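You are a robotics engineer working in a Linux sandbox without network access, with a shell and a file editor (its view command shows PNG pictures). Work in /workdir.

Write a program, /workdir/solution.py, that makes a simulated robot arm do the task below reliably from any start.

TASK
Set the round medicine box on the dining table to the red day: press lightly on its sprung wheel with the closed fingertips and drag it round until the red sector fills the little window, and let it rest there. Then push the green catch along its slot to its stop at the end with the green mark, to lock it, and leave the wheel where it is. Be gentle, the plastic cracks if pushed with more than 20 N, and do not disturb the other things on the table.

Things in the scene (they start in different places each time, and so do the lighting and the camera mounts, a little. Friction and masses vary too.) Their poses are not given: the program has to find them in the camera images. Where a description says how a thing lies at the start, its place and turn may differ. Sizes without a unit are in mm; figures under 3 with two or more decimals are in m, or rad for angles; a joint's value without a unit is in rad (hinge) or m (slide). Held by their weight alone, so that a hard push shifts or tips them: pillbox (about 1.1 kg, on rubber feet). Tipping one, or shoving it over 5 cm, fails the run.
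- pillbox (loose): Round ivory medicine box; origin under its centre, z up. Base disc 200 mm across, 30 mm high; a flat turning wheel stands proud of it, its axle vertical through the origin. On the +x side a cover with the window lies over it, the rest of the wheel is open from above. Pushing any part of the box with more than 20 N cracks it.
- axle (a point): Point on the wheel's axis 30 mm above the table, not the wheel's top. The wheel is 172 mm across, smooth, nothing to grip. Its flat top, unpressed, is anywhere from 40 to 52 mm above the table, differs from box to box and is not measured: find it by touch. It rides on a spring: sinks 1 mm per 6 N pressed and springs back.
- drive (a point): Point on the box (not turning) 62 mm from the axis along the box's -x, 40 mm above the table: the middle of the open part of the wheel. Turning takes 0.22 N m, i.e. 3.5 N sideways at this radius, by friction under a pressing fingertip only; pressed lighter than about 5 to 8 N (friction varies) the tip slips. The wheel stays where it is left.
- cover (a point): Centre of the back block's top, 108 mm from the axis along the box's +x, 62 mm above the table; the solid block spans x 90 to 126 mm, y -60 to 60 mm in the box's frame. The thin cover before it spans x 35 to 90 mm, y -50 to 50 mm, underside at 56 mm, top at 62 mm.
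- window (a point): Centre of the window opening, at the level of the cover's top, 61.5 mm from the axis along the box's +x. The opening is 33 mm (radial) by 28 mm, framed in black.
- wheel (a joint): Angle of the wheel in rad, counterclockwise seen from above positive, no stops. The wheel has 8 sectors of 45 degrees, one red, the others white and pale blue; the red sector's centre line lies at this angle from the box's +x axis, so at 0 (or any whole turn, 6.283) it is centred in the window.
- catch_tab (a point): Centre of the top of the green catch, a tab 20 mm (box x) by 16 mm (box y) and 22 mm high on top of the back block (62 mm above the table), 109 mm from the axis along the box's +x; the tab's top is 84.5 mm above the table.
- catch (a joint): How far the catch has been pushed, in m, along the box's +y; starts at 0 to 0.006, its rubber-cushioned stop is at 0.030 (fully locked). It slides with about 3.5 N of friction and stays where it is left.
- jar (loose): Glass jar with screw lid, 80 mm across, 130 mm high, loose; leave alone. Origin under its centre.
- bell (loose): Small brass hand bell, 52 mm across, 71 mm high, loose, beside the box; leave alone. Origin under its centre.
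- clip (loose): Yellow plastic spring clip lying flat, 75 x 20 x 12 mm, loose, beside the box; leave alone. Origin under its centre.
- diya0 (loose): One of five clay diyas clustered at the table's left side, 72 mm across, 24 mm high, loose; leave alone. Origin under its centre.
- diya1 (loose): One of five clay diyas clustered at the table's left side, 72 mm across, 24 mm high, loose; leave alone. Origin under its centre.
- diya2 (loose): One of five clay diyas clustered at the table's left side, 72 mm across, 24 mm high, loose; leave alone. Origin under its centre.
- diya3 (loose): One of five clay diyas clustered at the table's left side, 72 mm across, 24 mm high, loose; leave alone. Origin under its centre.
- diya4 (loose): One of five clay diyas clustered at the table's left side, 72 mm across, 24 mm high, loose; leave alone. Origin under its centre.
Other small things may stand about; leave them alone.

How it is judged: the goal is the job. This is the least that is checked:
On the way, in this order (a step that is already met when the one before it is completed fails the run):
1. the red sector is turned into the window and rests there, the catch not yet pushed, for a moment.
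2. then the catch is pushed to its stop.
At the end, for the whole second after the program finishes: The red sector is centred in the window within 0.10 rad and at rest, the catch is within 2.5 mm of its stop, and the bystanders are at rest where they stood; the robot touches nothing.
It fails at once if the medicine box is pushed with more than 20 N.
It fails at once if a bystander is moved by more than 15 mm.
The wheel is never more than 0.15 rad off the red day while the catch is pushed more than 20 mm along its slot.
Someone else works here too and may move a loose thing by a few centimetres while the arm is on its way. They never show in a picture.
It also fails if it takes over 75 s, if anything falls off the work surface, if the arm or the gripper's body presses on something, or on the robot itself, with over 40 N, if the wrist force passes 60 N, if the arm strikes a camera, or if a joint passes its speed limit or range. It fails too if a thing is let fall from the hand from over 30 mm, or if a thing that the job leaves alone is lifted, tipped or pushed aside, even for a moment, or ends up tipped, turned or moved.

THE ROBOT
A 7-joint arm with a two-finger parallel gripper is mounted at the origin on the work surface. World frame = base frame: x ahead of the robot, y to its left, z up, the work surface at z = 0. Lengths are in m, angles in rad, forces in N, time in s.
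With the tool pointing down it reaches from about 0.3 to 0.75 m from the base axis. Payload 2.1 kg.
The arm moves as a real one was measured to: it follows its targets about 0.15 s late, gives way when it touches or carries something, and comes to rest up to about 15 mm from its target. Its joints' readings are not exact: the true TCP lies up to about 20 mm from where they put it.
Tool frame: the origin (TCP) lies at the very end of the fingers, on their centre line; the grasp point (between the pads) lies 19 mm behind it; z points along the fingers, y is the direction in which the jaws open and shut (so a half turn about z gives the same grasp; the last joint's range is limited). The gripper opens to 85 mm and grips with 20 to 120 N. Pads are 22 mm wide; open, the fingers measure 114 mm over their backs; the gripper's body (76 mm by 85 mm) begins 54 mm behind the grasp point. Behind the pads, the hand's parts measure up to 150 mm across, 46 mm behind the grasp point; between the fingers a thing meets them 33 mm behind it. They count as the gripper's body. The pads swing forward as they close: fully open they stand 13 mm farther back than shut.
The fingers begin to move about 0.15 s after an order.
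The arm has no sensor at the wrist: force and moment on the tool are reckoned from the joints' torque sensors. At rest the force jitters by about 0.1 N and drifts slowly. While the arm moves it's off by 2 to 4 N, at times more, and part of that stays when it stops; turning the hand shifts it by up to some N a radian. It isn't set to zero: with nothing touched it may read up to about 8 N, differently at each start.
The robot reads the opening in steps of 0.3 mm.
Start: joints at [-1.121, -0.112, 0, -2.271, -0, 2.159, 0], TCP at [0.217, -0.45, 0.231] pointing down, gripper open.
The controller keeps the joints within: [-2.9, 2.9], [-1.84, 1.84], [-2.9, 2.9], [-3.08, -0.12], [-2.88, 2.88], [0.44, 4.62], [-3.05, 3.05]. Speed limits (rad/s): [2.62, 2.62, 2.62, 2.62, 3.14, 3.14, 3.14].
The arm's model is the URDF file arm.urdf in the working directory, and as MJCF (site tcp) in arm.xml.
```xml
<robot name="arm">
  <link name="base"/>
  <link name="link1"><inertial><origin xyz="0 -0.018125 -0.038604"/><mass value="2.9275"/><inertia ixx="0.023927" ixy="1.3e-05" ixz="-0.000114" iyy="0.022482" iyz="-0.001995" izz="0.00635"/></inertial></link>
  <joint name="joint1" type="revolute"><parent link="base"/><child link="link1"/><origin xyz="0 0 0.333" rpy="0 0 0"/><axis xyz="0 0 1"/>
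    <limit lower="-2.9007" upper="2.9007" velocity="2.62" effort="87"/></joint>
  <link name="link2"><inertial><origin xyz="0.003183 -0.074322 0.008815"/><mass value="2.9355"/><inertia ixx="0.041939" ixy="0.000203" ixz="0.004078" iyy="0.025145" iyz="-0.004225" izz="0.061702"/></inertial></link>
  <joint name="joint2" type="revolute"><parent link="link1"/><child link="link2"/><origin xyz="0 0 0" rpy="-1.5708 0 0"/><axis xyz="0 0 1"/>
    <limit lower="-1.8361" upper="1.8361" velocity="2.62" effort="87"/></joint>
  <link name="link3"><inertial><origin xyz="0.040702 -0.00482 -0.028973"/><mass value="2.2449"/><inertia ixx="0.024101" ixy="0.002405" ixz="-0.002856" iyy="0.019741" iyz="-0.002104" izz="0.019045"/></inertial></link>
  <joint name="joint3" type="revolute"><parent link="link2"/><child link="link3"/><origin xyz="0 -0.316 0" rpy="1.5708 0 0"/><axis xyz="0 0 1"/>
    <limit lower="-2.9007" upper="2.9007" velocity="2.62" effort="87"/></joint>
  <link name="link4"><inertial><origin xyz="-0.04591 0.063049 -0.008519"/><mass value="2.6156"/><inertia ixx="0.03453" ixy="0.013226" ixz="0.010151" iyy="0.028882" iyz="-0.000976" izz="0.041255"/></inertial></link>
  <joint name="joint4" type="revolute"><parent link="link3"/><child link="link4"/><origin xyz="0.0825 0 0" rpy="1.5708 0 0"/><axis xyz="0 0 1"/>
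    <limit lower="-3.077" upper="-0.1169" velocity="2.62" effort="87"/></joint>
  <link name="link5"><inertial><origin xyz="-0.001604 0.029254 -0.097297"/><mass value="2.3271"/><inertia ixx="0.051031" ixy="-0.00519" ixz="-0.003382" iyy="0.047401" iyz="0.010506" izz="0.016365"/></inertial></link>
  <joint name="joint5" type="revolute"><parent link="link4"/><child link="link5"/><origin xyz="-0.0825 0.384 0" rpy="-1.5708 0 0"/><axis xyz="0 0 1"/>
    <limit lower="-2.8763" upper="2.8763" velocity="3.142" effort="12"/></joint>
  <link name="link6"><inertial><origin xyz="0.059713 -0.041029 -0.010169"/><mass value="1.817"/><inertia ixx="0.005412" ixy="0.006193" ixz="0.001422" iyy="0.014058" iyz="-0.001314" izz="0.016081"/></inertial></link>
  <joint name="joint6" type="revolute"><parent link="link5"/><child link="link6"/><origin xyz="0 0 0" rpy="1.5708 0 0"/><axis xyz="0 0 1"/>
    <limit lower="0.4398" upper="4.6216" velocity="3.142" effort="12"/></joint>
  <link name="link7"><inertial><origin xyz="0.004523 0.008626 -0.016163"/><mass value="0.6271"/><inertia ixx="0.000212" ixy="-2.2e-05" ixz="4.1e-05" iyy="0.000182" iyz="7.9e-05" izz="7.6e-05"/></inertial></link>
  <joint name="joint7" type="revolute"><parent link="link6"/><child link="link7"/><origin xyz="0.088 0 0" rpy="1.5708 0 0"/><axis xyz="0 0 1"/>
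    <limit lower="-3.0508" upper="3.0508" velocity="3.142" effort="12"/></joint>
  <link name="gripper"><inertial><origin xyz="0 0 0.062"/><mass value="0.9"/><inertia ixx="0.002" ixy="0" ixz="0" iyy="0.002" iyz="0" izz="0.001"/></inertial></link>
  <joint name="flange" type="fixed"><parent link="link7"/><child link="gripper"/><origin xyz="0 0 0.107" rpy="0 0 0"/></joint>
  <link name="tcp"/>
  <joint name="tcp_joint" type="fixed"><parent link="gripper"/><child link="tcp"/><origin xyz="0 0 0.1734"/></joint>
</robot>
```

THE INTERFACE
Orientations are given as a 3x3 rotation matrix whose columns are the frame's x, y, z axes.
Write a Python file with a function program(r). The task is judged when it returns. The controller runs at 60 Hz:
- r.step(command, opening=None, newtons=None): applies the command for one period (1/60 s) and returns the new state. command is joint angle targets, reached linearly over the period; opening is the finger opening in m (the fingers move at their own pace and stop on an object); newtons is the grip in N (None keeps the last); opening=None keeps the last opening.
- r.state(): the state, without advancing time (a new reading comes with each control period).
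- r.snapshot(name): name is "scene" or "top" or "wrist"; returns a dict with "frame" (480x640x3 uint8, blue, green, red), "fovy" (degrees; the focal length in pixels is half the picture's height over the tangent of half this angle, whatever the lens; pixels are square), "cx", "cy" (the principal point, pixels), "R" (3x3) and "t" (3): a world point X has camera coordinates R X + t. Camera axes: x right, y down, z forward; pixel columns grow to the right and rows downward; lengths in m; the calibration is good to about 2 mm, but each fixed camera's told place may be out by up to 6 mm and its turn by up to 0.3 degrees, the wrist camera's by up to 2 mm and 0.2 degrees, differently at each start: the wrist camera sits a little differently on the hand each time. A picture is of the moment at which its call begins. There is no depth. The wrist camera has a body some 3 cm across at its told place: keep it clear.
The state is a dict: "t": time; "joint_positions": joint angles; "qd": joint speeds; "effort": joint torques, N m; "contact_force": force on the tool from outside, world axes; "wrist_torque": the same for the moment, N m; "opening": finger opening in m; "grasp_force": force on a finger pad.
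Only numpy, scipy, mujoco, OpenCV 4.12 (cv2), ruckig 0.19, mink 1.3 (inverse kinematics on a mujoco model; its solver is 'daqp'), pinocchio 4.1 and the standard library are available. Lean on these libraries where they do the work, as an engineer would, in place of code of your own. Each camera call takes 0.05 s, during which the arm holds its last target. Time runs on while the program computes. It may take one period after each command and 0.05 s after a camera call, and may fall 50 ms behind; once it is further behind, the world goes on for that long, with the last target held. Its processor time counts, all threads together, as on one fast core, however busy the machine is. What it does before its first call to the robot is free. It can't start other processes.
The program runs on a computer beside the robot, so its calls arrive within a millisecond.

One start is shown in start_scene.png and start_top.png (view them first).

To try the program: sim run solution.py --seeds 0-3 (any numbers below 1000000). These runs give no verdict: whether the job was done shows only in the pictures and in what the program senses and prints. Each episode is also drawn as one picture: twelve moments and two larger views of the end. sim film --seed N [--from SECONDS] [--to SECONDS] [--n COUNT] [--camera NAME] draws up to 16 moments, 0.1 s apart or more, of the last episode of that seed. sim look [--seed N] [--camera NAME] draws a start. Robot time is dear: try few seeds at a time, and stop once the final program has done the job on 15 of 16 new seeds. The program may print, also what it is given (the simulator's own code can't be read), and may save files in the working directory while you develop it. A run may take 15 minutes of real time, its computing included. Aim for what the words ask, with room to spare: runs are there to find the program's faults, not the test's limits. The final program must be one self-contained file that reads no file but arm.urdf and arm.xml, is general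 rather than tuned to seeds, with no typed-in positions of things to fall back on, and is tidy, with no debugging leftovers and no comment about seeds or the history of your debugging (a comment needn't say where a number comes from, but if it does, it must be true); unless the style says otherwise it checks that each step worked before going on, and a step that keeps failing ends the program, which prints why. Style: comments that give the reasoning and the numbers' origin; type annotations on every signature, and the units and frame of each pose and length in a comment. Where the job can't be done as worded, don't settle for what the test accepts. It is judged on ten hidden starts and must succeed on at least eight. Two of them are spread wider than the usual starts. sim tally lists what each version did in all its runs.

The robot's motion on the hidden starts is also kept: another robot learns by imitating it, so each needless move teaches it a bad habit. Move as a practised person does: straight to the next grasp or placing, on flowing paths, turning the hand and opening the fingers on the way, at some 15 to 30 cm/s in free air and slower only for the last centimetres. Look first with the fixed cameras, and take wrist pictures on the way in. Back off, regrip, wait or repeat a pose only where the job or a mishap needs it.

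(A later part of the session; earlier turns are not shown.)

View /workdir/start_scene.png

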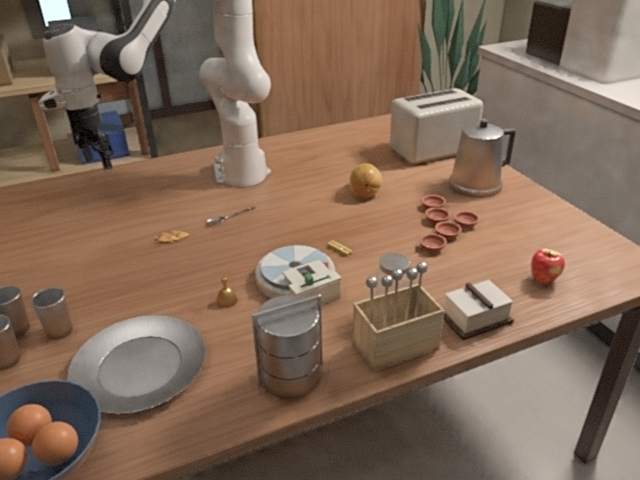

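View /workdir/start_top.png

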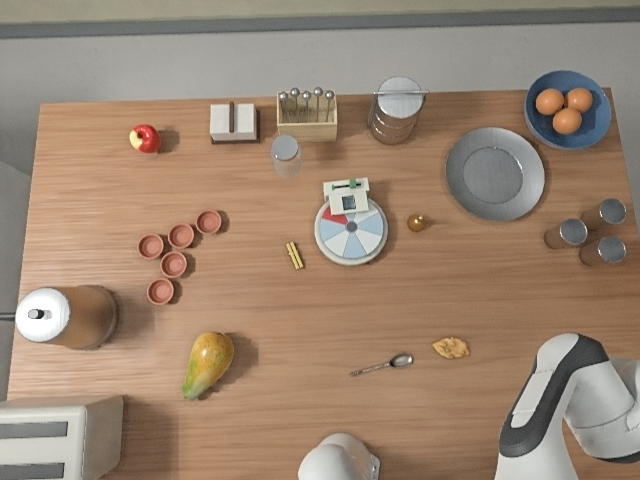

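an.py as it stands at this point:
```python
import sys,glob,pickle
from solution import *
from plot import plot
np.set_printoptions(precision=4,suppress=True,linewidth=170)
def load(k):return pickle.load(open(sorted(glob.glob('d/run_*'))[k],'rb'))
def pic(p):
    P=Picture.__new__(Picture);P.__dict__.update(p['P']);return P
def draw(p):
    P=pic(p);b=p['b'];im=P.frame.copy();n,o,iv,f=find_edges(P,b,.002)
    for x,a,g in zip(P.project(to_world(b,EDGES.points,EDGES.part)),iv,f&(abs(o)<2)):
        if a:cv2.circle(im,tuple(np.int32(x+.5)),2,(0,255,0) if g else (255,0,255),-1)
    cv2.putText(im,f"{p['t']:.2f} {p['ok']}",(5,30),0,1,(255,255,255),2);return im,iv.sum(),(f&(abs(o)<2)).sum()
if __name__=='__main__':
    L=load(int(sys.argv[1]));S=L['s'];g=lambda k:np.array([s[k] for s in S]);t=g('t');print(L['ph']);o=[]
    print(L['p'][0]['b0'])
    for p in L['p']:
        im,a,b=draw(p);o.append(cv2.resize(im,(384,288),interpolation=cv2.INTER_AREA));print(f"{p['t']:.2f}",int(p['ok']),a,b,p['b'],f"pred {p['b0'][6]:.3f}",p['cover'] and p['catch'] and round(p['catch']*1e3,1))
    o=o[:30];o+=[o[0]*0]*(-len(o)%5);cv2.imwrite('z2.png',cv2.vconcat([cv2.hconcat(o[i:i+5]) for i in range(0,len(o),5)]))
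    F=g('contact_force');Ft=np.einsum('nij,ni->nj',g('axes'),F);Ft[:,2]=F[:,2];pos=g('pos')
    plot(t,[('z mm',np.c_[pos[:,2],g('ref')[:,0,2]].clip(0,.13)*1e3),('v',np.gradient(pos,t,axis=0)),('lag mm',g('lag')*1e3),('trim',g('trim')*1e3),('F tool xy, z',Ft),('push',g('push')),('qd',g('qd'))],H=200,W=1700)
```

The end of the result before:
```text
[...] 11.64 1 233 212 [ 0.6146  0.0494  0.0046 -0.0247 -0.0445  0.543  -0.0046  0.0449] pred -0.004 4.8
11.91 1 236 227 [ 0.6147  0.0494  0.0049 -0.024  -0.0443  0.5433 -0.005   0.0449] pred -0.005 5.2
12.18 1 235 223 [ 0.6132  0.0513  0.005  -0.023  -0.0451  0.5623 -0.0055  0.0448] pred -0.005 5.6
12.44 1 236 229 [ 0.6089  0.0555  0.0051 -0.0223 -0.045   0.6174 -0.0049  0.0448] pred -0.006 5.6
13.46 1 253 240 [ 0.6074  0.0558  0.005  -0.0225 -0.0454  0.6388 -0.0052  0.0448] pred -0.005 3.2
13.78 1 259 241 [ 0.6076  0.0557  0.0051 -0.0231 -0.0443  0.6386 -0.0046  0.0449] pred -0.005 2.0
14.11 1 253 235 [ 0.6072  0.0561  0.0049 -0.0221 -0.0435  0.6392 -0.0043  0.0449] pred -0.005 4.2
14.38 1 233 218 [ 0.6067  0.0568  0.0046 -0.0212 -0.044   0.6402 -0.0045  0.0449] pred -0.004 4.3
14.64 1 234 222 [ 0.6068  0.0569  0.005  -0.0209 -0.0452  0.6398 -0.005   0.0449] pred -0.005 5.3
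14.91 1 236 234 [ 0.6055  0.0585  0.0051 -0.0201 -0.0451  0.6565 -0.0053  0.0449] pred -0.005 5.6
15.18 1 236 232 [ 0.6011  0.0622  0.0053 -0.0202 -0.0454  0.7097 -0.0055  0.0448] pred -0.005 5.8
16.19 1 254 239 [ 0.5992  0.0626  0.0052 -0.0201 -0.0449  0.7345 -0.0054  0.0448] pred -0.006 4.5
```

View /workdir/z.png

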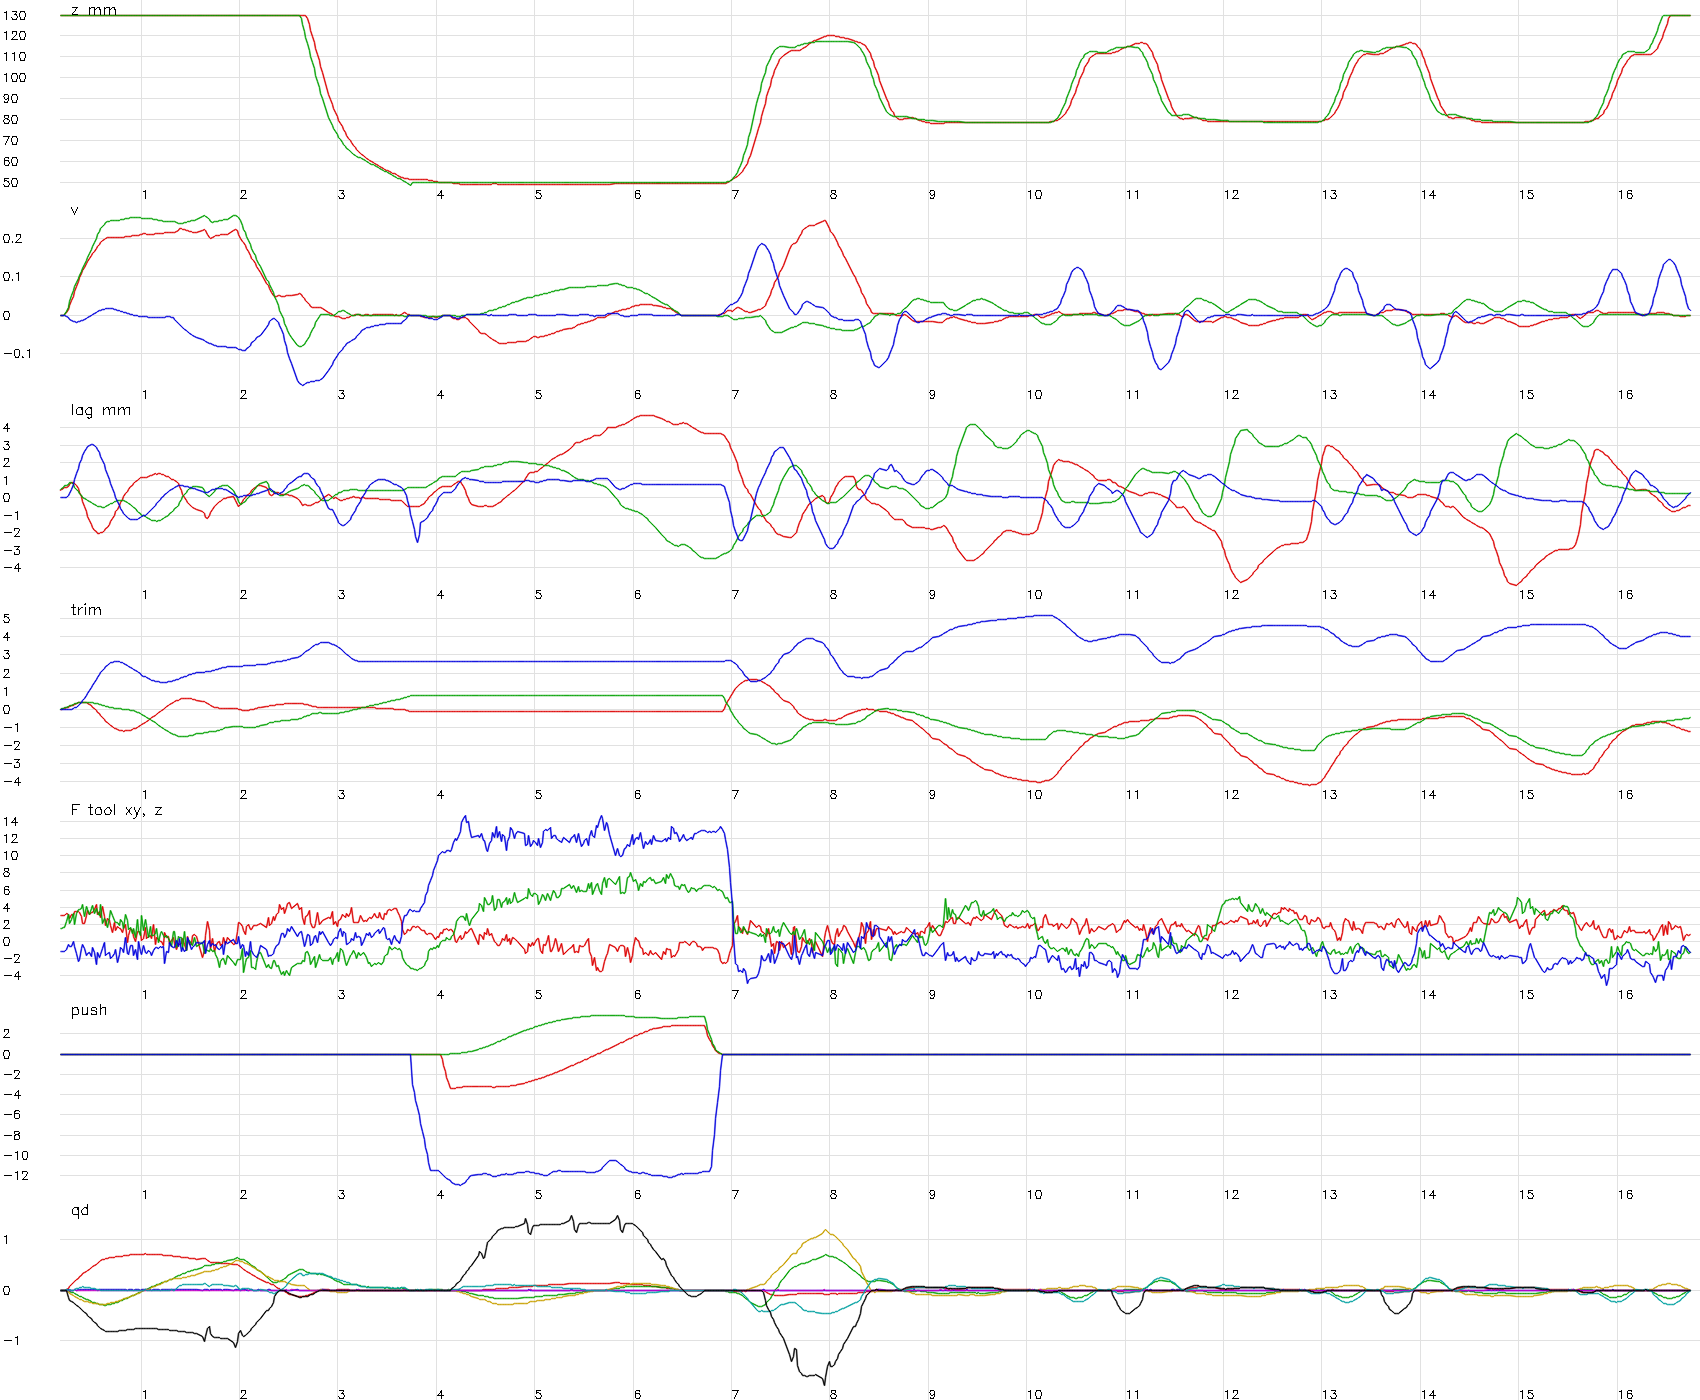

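```bash
cd /workdir; cp z2.png z3.png; python an.py -2 | tail -n 36; cp z.png z4.png;  python an.py -1 | tail -n 30
```

View /workdir/z3.png

View /workdir/z4.png

View /workdir/pics/film_7_1.png

```text
6.44 1 288 284 [ 0.5412 -0.0657  0.0056 -0.0296 -0.0369  0.4243  0.024   0.0451] pred 0.024 3.0
6.78 1 255 249 [ 0.541  -0.0655  0.0047 -0.0284 -0.0368  0.4246  0.0266  0.0449] pred 0.024 -3.8
7.04 1 235 233 [ 0.5407 -0.0647  0.0047 -0.028  -0.0375  0.425   0.0294  0.0448] pred 0.027 -3.2
7.31 1 233 230 [ 0.5406 -0.0645  0.0048 -0.0271 -0.0377  0.4252  0.0293  0.0447] pred 0.029 -1.0
7.58 1 232 231 [ 0.5405 -0.0639  0.005  -0.0272 -0.0378  0.428   0.0291  0.0447] pred 0.029 4.4
7.84 1 234 233 [ 0.5392 -0.0605  0.0051 -0.0262 -0.0384  0.4628  0.0291  0.0447] pred 0.029 7.4
8.12 1 235 235 [ 0.5372 -0.0569  0.0052 -0.0256 -0.0383  0.5013  0.0281  0.0447] pred 0.029 7.8
9.16 1 259 255 [ 0.5377 -0.0581  0.0052 -0.0265 -0.038   0.5014  0.0274  0.0447] pred 0.028 6.4
9.49 1 264 257 [ 0.5379 -0.0583  0.0053 -0.0276 -0.0383  0.5015  0.0276  0.0447] pred 0.027 4.4
9.81 1 255 248 [ 0.5376 -0.058   0.005  -0.0269 -0.0386  0.5017  0.0286  0.0447] pred 0.028 5.6
10.07 1 233 232 [ 0.5372 -0.0572  0.005  -0.026  -0.0387  0.502   0.0299  0.0447] pred 0.029 6.8
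10.34 1 234 232 [ 0.5373 -0.057   0.0051 -0.0249 -0.039   0.5029  0.0285  0.0447] pred 0.030 6.2
10.61 1 236 235 [ 0.5366 -0.0555  0.0052 -0.0239 -0.0386  0.515   0.0278  0.0447] pred 0.028 8.2
10.88 1 235 234 [ 0.5336 -0.0512  0.0053 -0.0237 -0.0391  0.5652  0.0278  0.0447] pred 0.028 10.2
11.14 1 236 235 [ 0.5302 -0.0468  0.0054 -0.0236 -0.0397  0.6164  0.0272  0.0447] pred 0.028 10.6
11.41 1 236 235 [ 0.5275 -0.0431  0.0054 -0.0225 -0.0409  0.6605  0.0277  0.0447] pred 0.027 10.8
11.68 1 235 233 [ 0.5248 -0.0388  0.0055 -0.0214 -0.0415  0.7076  0.0277  0.0447] pred 0.028 11.6
11.94 1 238 237 [ 0.5227 -0.0345  0.0055 -0.0203 -0.0414  0.7527  0.0272  0.0447] pred 0.028 10.8
12.21 1 243 243 [ 0.5209 -0.0301  0.0057 -0.0205 -0.0406  0.7964  0.0271  0.0447] pred 0.027 10.8
12.47 1 260 254 [ 0.5192 -0.0251  0.006  -0.0209 -0.0387  0.8411  0.0233  0.0447] pred 0.027 11.4
12.74 1 262 256 [ 0.5178 -0.0202  0.0061 -0.0211 -0.0381  0.8859  0.0234  0.0447] pred 0.023 11.4
13.01 1 263 256 [ 0.5166 -0.0152  0.0062 -0.0204 -0.0384  0.9287  0.0232  0.0447] pred 0.023 11.4
13.28 1 264 255 [ 0.5153 -0.01    0.0064 -0.0201 -0.0377  0.9714  0.0236  0.0447] pred 0.023 11.6
13.54 1 256 250 [ 0.5139 -0.005   0.0064 -0.0182 -0.0363  1.0119  0.0239  0.0446] pred 0.024 11.6
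13.81 1 254 245 [ 0.5125 -0.0001  0.0065 -0.0172 -0.0351  1.0523  0.0237  0.0445] pred 0.024 12.0
14.66 1 287 280 [ 0.5124  0.0017  0.0066 -0.0197 -0.0386  1.0771  0.0235  0.0446] pred 0.024 9.8
14.99 1 283 277 [ 0.5126  0.0018  0.0066 -0.0189 -0.0401  1.0769  0.0238  0.0447] pred 0.024 9.6
15.31 1 257 251 [ 0.5125  0.0023  0.006  -0.0145 -0.0403  1.0769  0.0251  0.0447] pred 0.024 9.8
15.62 1 238 236 [ 0.5122  0.0029  0.0056 -0.0112 -0.0405  1.0777  0.0267  0.0448] pred 0.025 10.0
15.89 1 234 233 [ 0.5121  0.0031  0.0055 -0.0105 -0.0411  1.0787  0.0282  0.0448] pred 0.027 9.8
16.16 1 235 233 [ 0.512   0.0035  0.0057 -0.0102 -0.0401  1.0788  0.0271  0.0448] pred 0.028 10.4
16.43 1 238 235 [ 0.51    0.0045  0.0058 -0.01   -0.0398  1.0993  0.0265  0.0448] pred 0.027 11.4
16.69 1 238 234 [ 0.5064  0.0058  0.0058 -0.0093 -0.0398  1.136   0.0267  0.0447] pred 0.026 12.6
16.96 1 236 233 [ 0.5052  0.0061  0.0059 -0.0089 -0.0401  1.1473  0.0261  0.0448] pred 0.027 15.2
17.23 1 234 232 [ 0.5053  0.0063  0.0061 -0.0082 -0.04    1.1479  0.0261  0.0447] pred 0.026 25.4
18.24 1 263 258 [ 0.506   0.0053  0.0063 -0.0093 -0.0403  1.1484  0.0258  0.0448] pred 0.026 28.4
2.06 1 437 431 [ 0.5502 -0.0143  0.0062 -0.0073 -0.0388 -0.2605 -2.6553  0.0492] pred -2.652 3.8
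2.39 1 235 226 [ 0.5504 -0.0127  0.0067 -0.0085 -0.0335 -0.2532 -2.6551  0.0494] pred -2.655 None
2.73 1 116 99 [ 0.5494 -0.011   0.0065 -0.0108 -0.0316 -0.2445 -2.6592  0.0496] pred -2.655 False
3.06 1 63 50 [ 0.5482 -0.0102  0.0067 -0.011  -0.0313 -0.2524 -2.6593  0.0494] pred -2.659 False
4.29 1 36 36 [ 0.5472 -0.0098  0.0064 -0.0123 -0.0307 -0.2527 -2.6336  0.0494] pred -2.621 False
4.76 1 35 35 [ 0.5476 -0.0093  0.0069 -0.0129 -0.03   -0.2529 -2.1739  0.0494] pred -2.186 False
5.22 1 33 32 [ 0.5479 -0.0087  0.0072 -0.0147 -0.0298 -0.253  -1.5942  0.0494] pred -1.615 False
5.69 1 33 32 [ 0.5479 -0.0085  0.0064 -0.0151 -0.03   -0.253  -1.0214  0.0494] pred -1.037 False
6.16 1 33 31 [ 0.5473 -0.0086  0.0062 -0.0152 -0.0309 -0.2529 -0.4588  0.0494] pred -0.455 False
7.21 1 40 37 [ 0.547  -0.0091  0.0068 -0.0158 -0.0339 -0.2483 -0.0088  0.0494] pred -0.010 False
7.54 1 93 88 [ 0.5483 -0.0115  0.0053 -0.0251 -0.0339 -0.2661  0.0053  0.0496] pred -0.009 False
7.86 1 183 157 [ 0.549  -0.0127  0.0052 -0.0245 -0.031  -0.2723  0.0051  0.0495] pred 0.005 False
8.18 1 308 278 [ 0.5495 -0.0133  0.0035 -0.0239 -0.0328 -0.2699  0.0002  0.0498] pred 0.005 None
8.51 1 273 270 [ 0.5485 -0.0144  0.0024 -0.0279 -0.0306 -0.2639  0.0016  0.0491] pred 0.000 None
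8.84 1 240 232 [ 0.548  -0.0137  0.0025 -0.0281 -0.0312 -0.2627  0.0027  0.0485] pred 0.002 -3.7
9.11 1 236 227 [ 0.5478 -0.0135  0.0026 -0.0281 -0.0302 -0.2627  0.0048  0.0483] pred 0.003 0.9
9.38 1 231 228 [ 0.548  -0.0132  0.0028 -0.0288 -0.0311 -0.263   0.0049  0.0482] pred 0.005 2.2
9.64 1 233 233 [ 0.5482 -0.0129  0.003  -0.0279 -0.031  -0.2625  0.0035  0.0482] pred 0.005 7.4
9.91 1 232 231 [ 0.5483 -0.0127  0.0032 -0.0252 -0.0308 -0.2618  0.0026  0.0481] pred 0.003 19.7
10.18 1 230 228 [ 0.5484 -0.0127  0.0032 -0.0257 -0.032  -0.2619  0.0017  0.0481] pred 0.003 26.2
11.31 1 259 256 [ 0.5488 -0.0136  0.0031 -0.0256 -0.0318 -0.2604  0.0016  0.0482] pred 0.002 None
11.62 1 262 255 [ 0.5487 -0.0143  0.0034 -0.0264 -0.0308 -0.2613  0.0022  0.0481] pred 0.002 None
11.94 1 264 257 [ 0.5482 -0.014   0.0025 -0.025  -0.0275 -0.2604  0.0025  0.0481] pred 0.002 None
12.21 1 235 218 [ 0.5481 -0.0132  0.0028 -0.0273 -0.0296 -0.2611  0.0052  0.048 ] pred 0.002 18.2
12.47 1 233 226 [ 0.5481 -0.0131  0.0029 -0.0276 -0.0303 -0.2601  0.0046  0.048 ] pred 0.005 24.3
13.57 1 259 250 [ 0.5485 -0.014   0.0029 -0.028  -0.0292 -0.2616  0.0037  0.0481] pred 0.005 None
13.89 1 260 251 [ 0.5485 -0.0142  0.0029 -0.0268 -0.0288 -0.2615  0.0034  0.0481] pred 0.004 None
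14.21 1 256 246 [ 0.5482 -0.0137  0.0024 -0.0254 -0.0291 -0.2611  0.0037  0.0481] pred 0.003 17.8
14.47 1 235 221 [ 0.548  -0.0133  0.0028 -0.0285 -0.0298 -0.2607  0.0047  0.048 ] pred 0.004 28.7
15.21 1 268 260 [ 0.5484 -0.0141  0.0028 -0.0274 -0.0287 -0.262   0.0038  0.0481] pred 0.005 None
```

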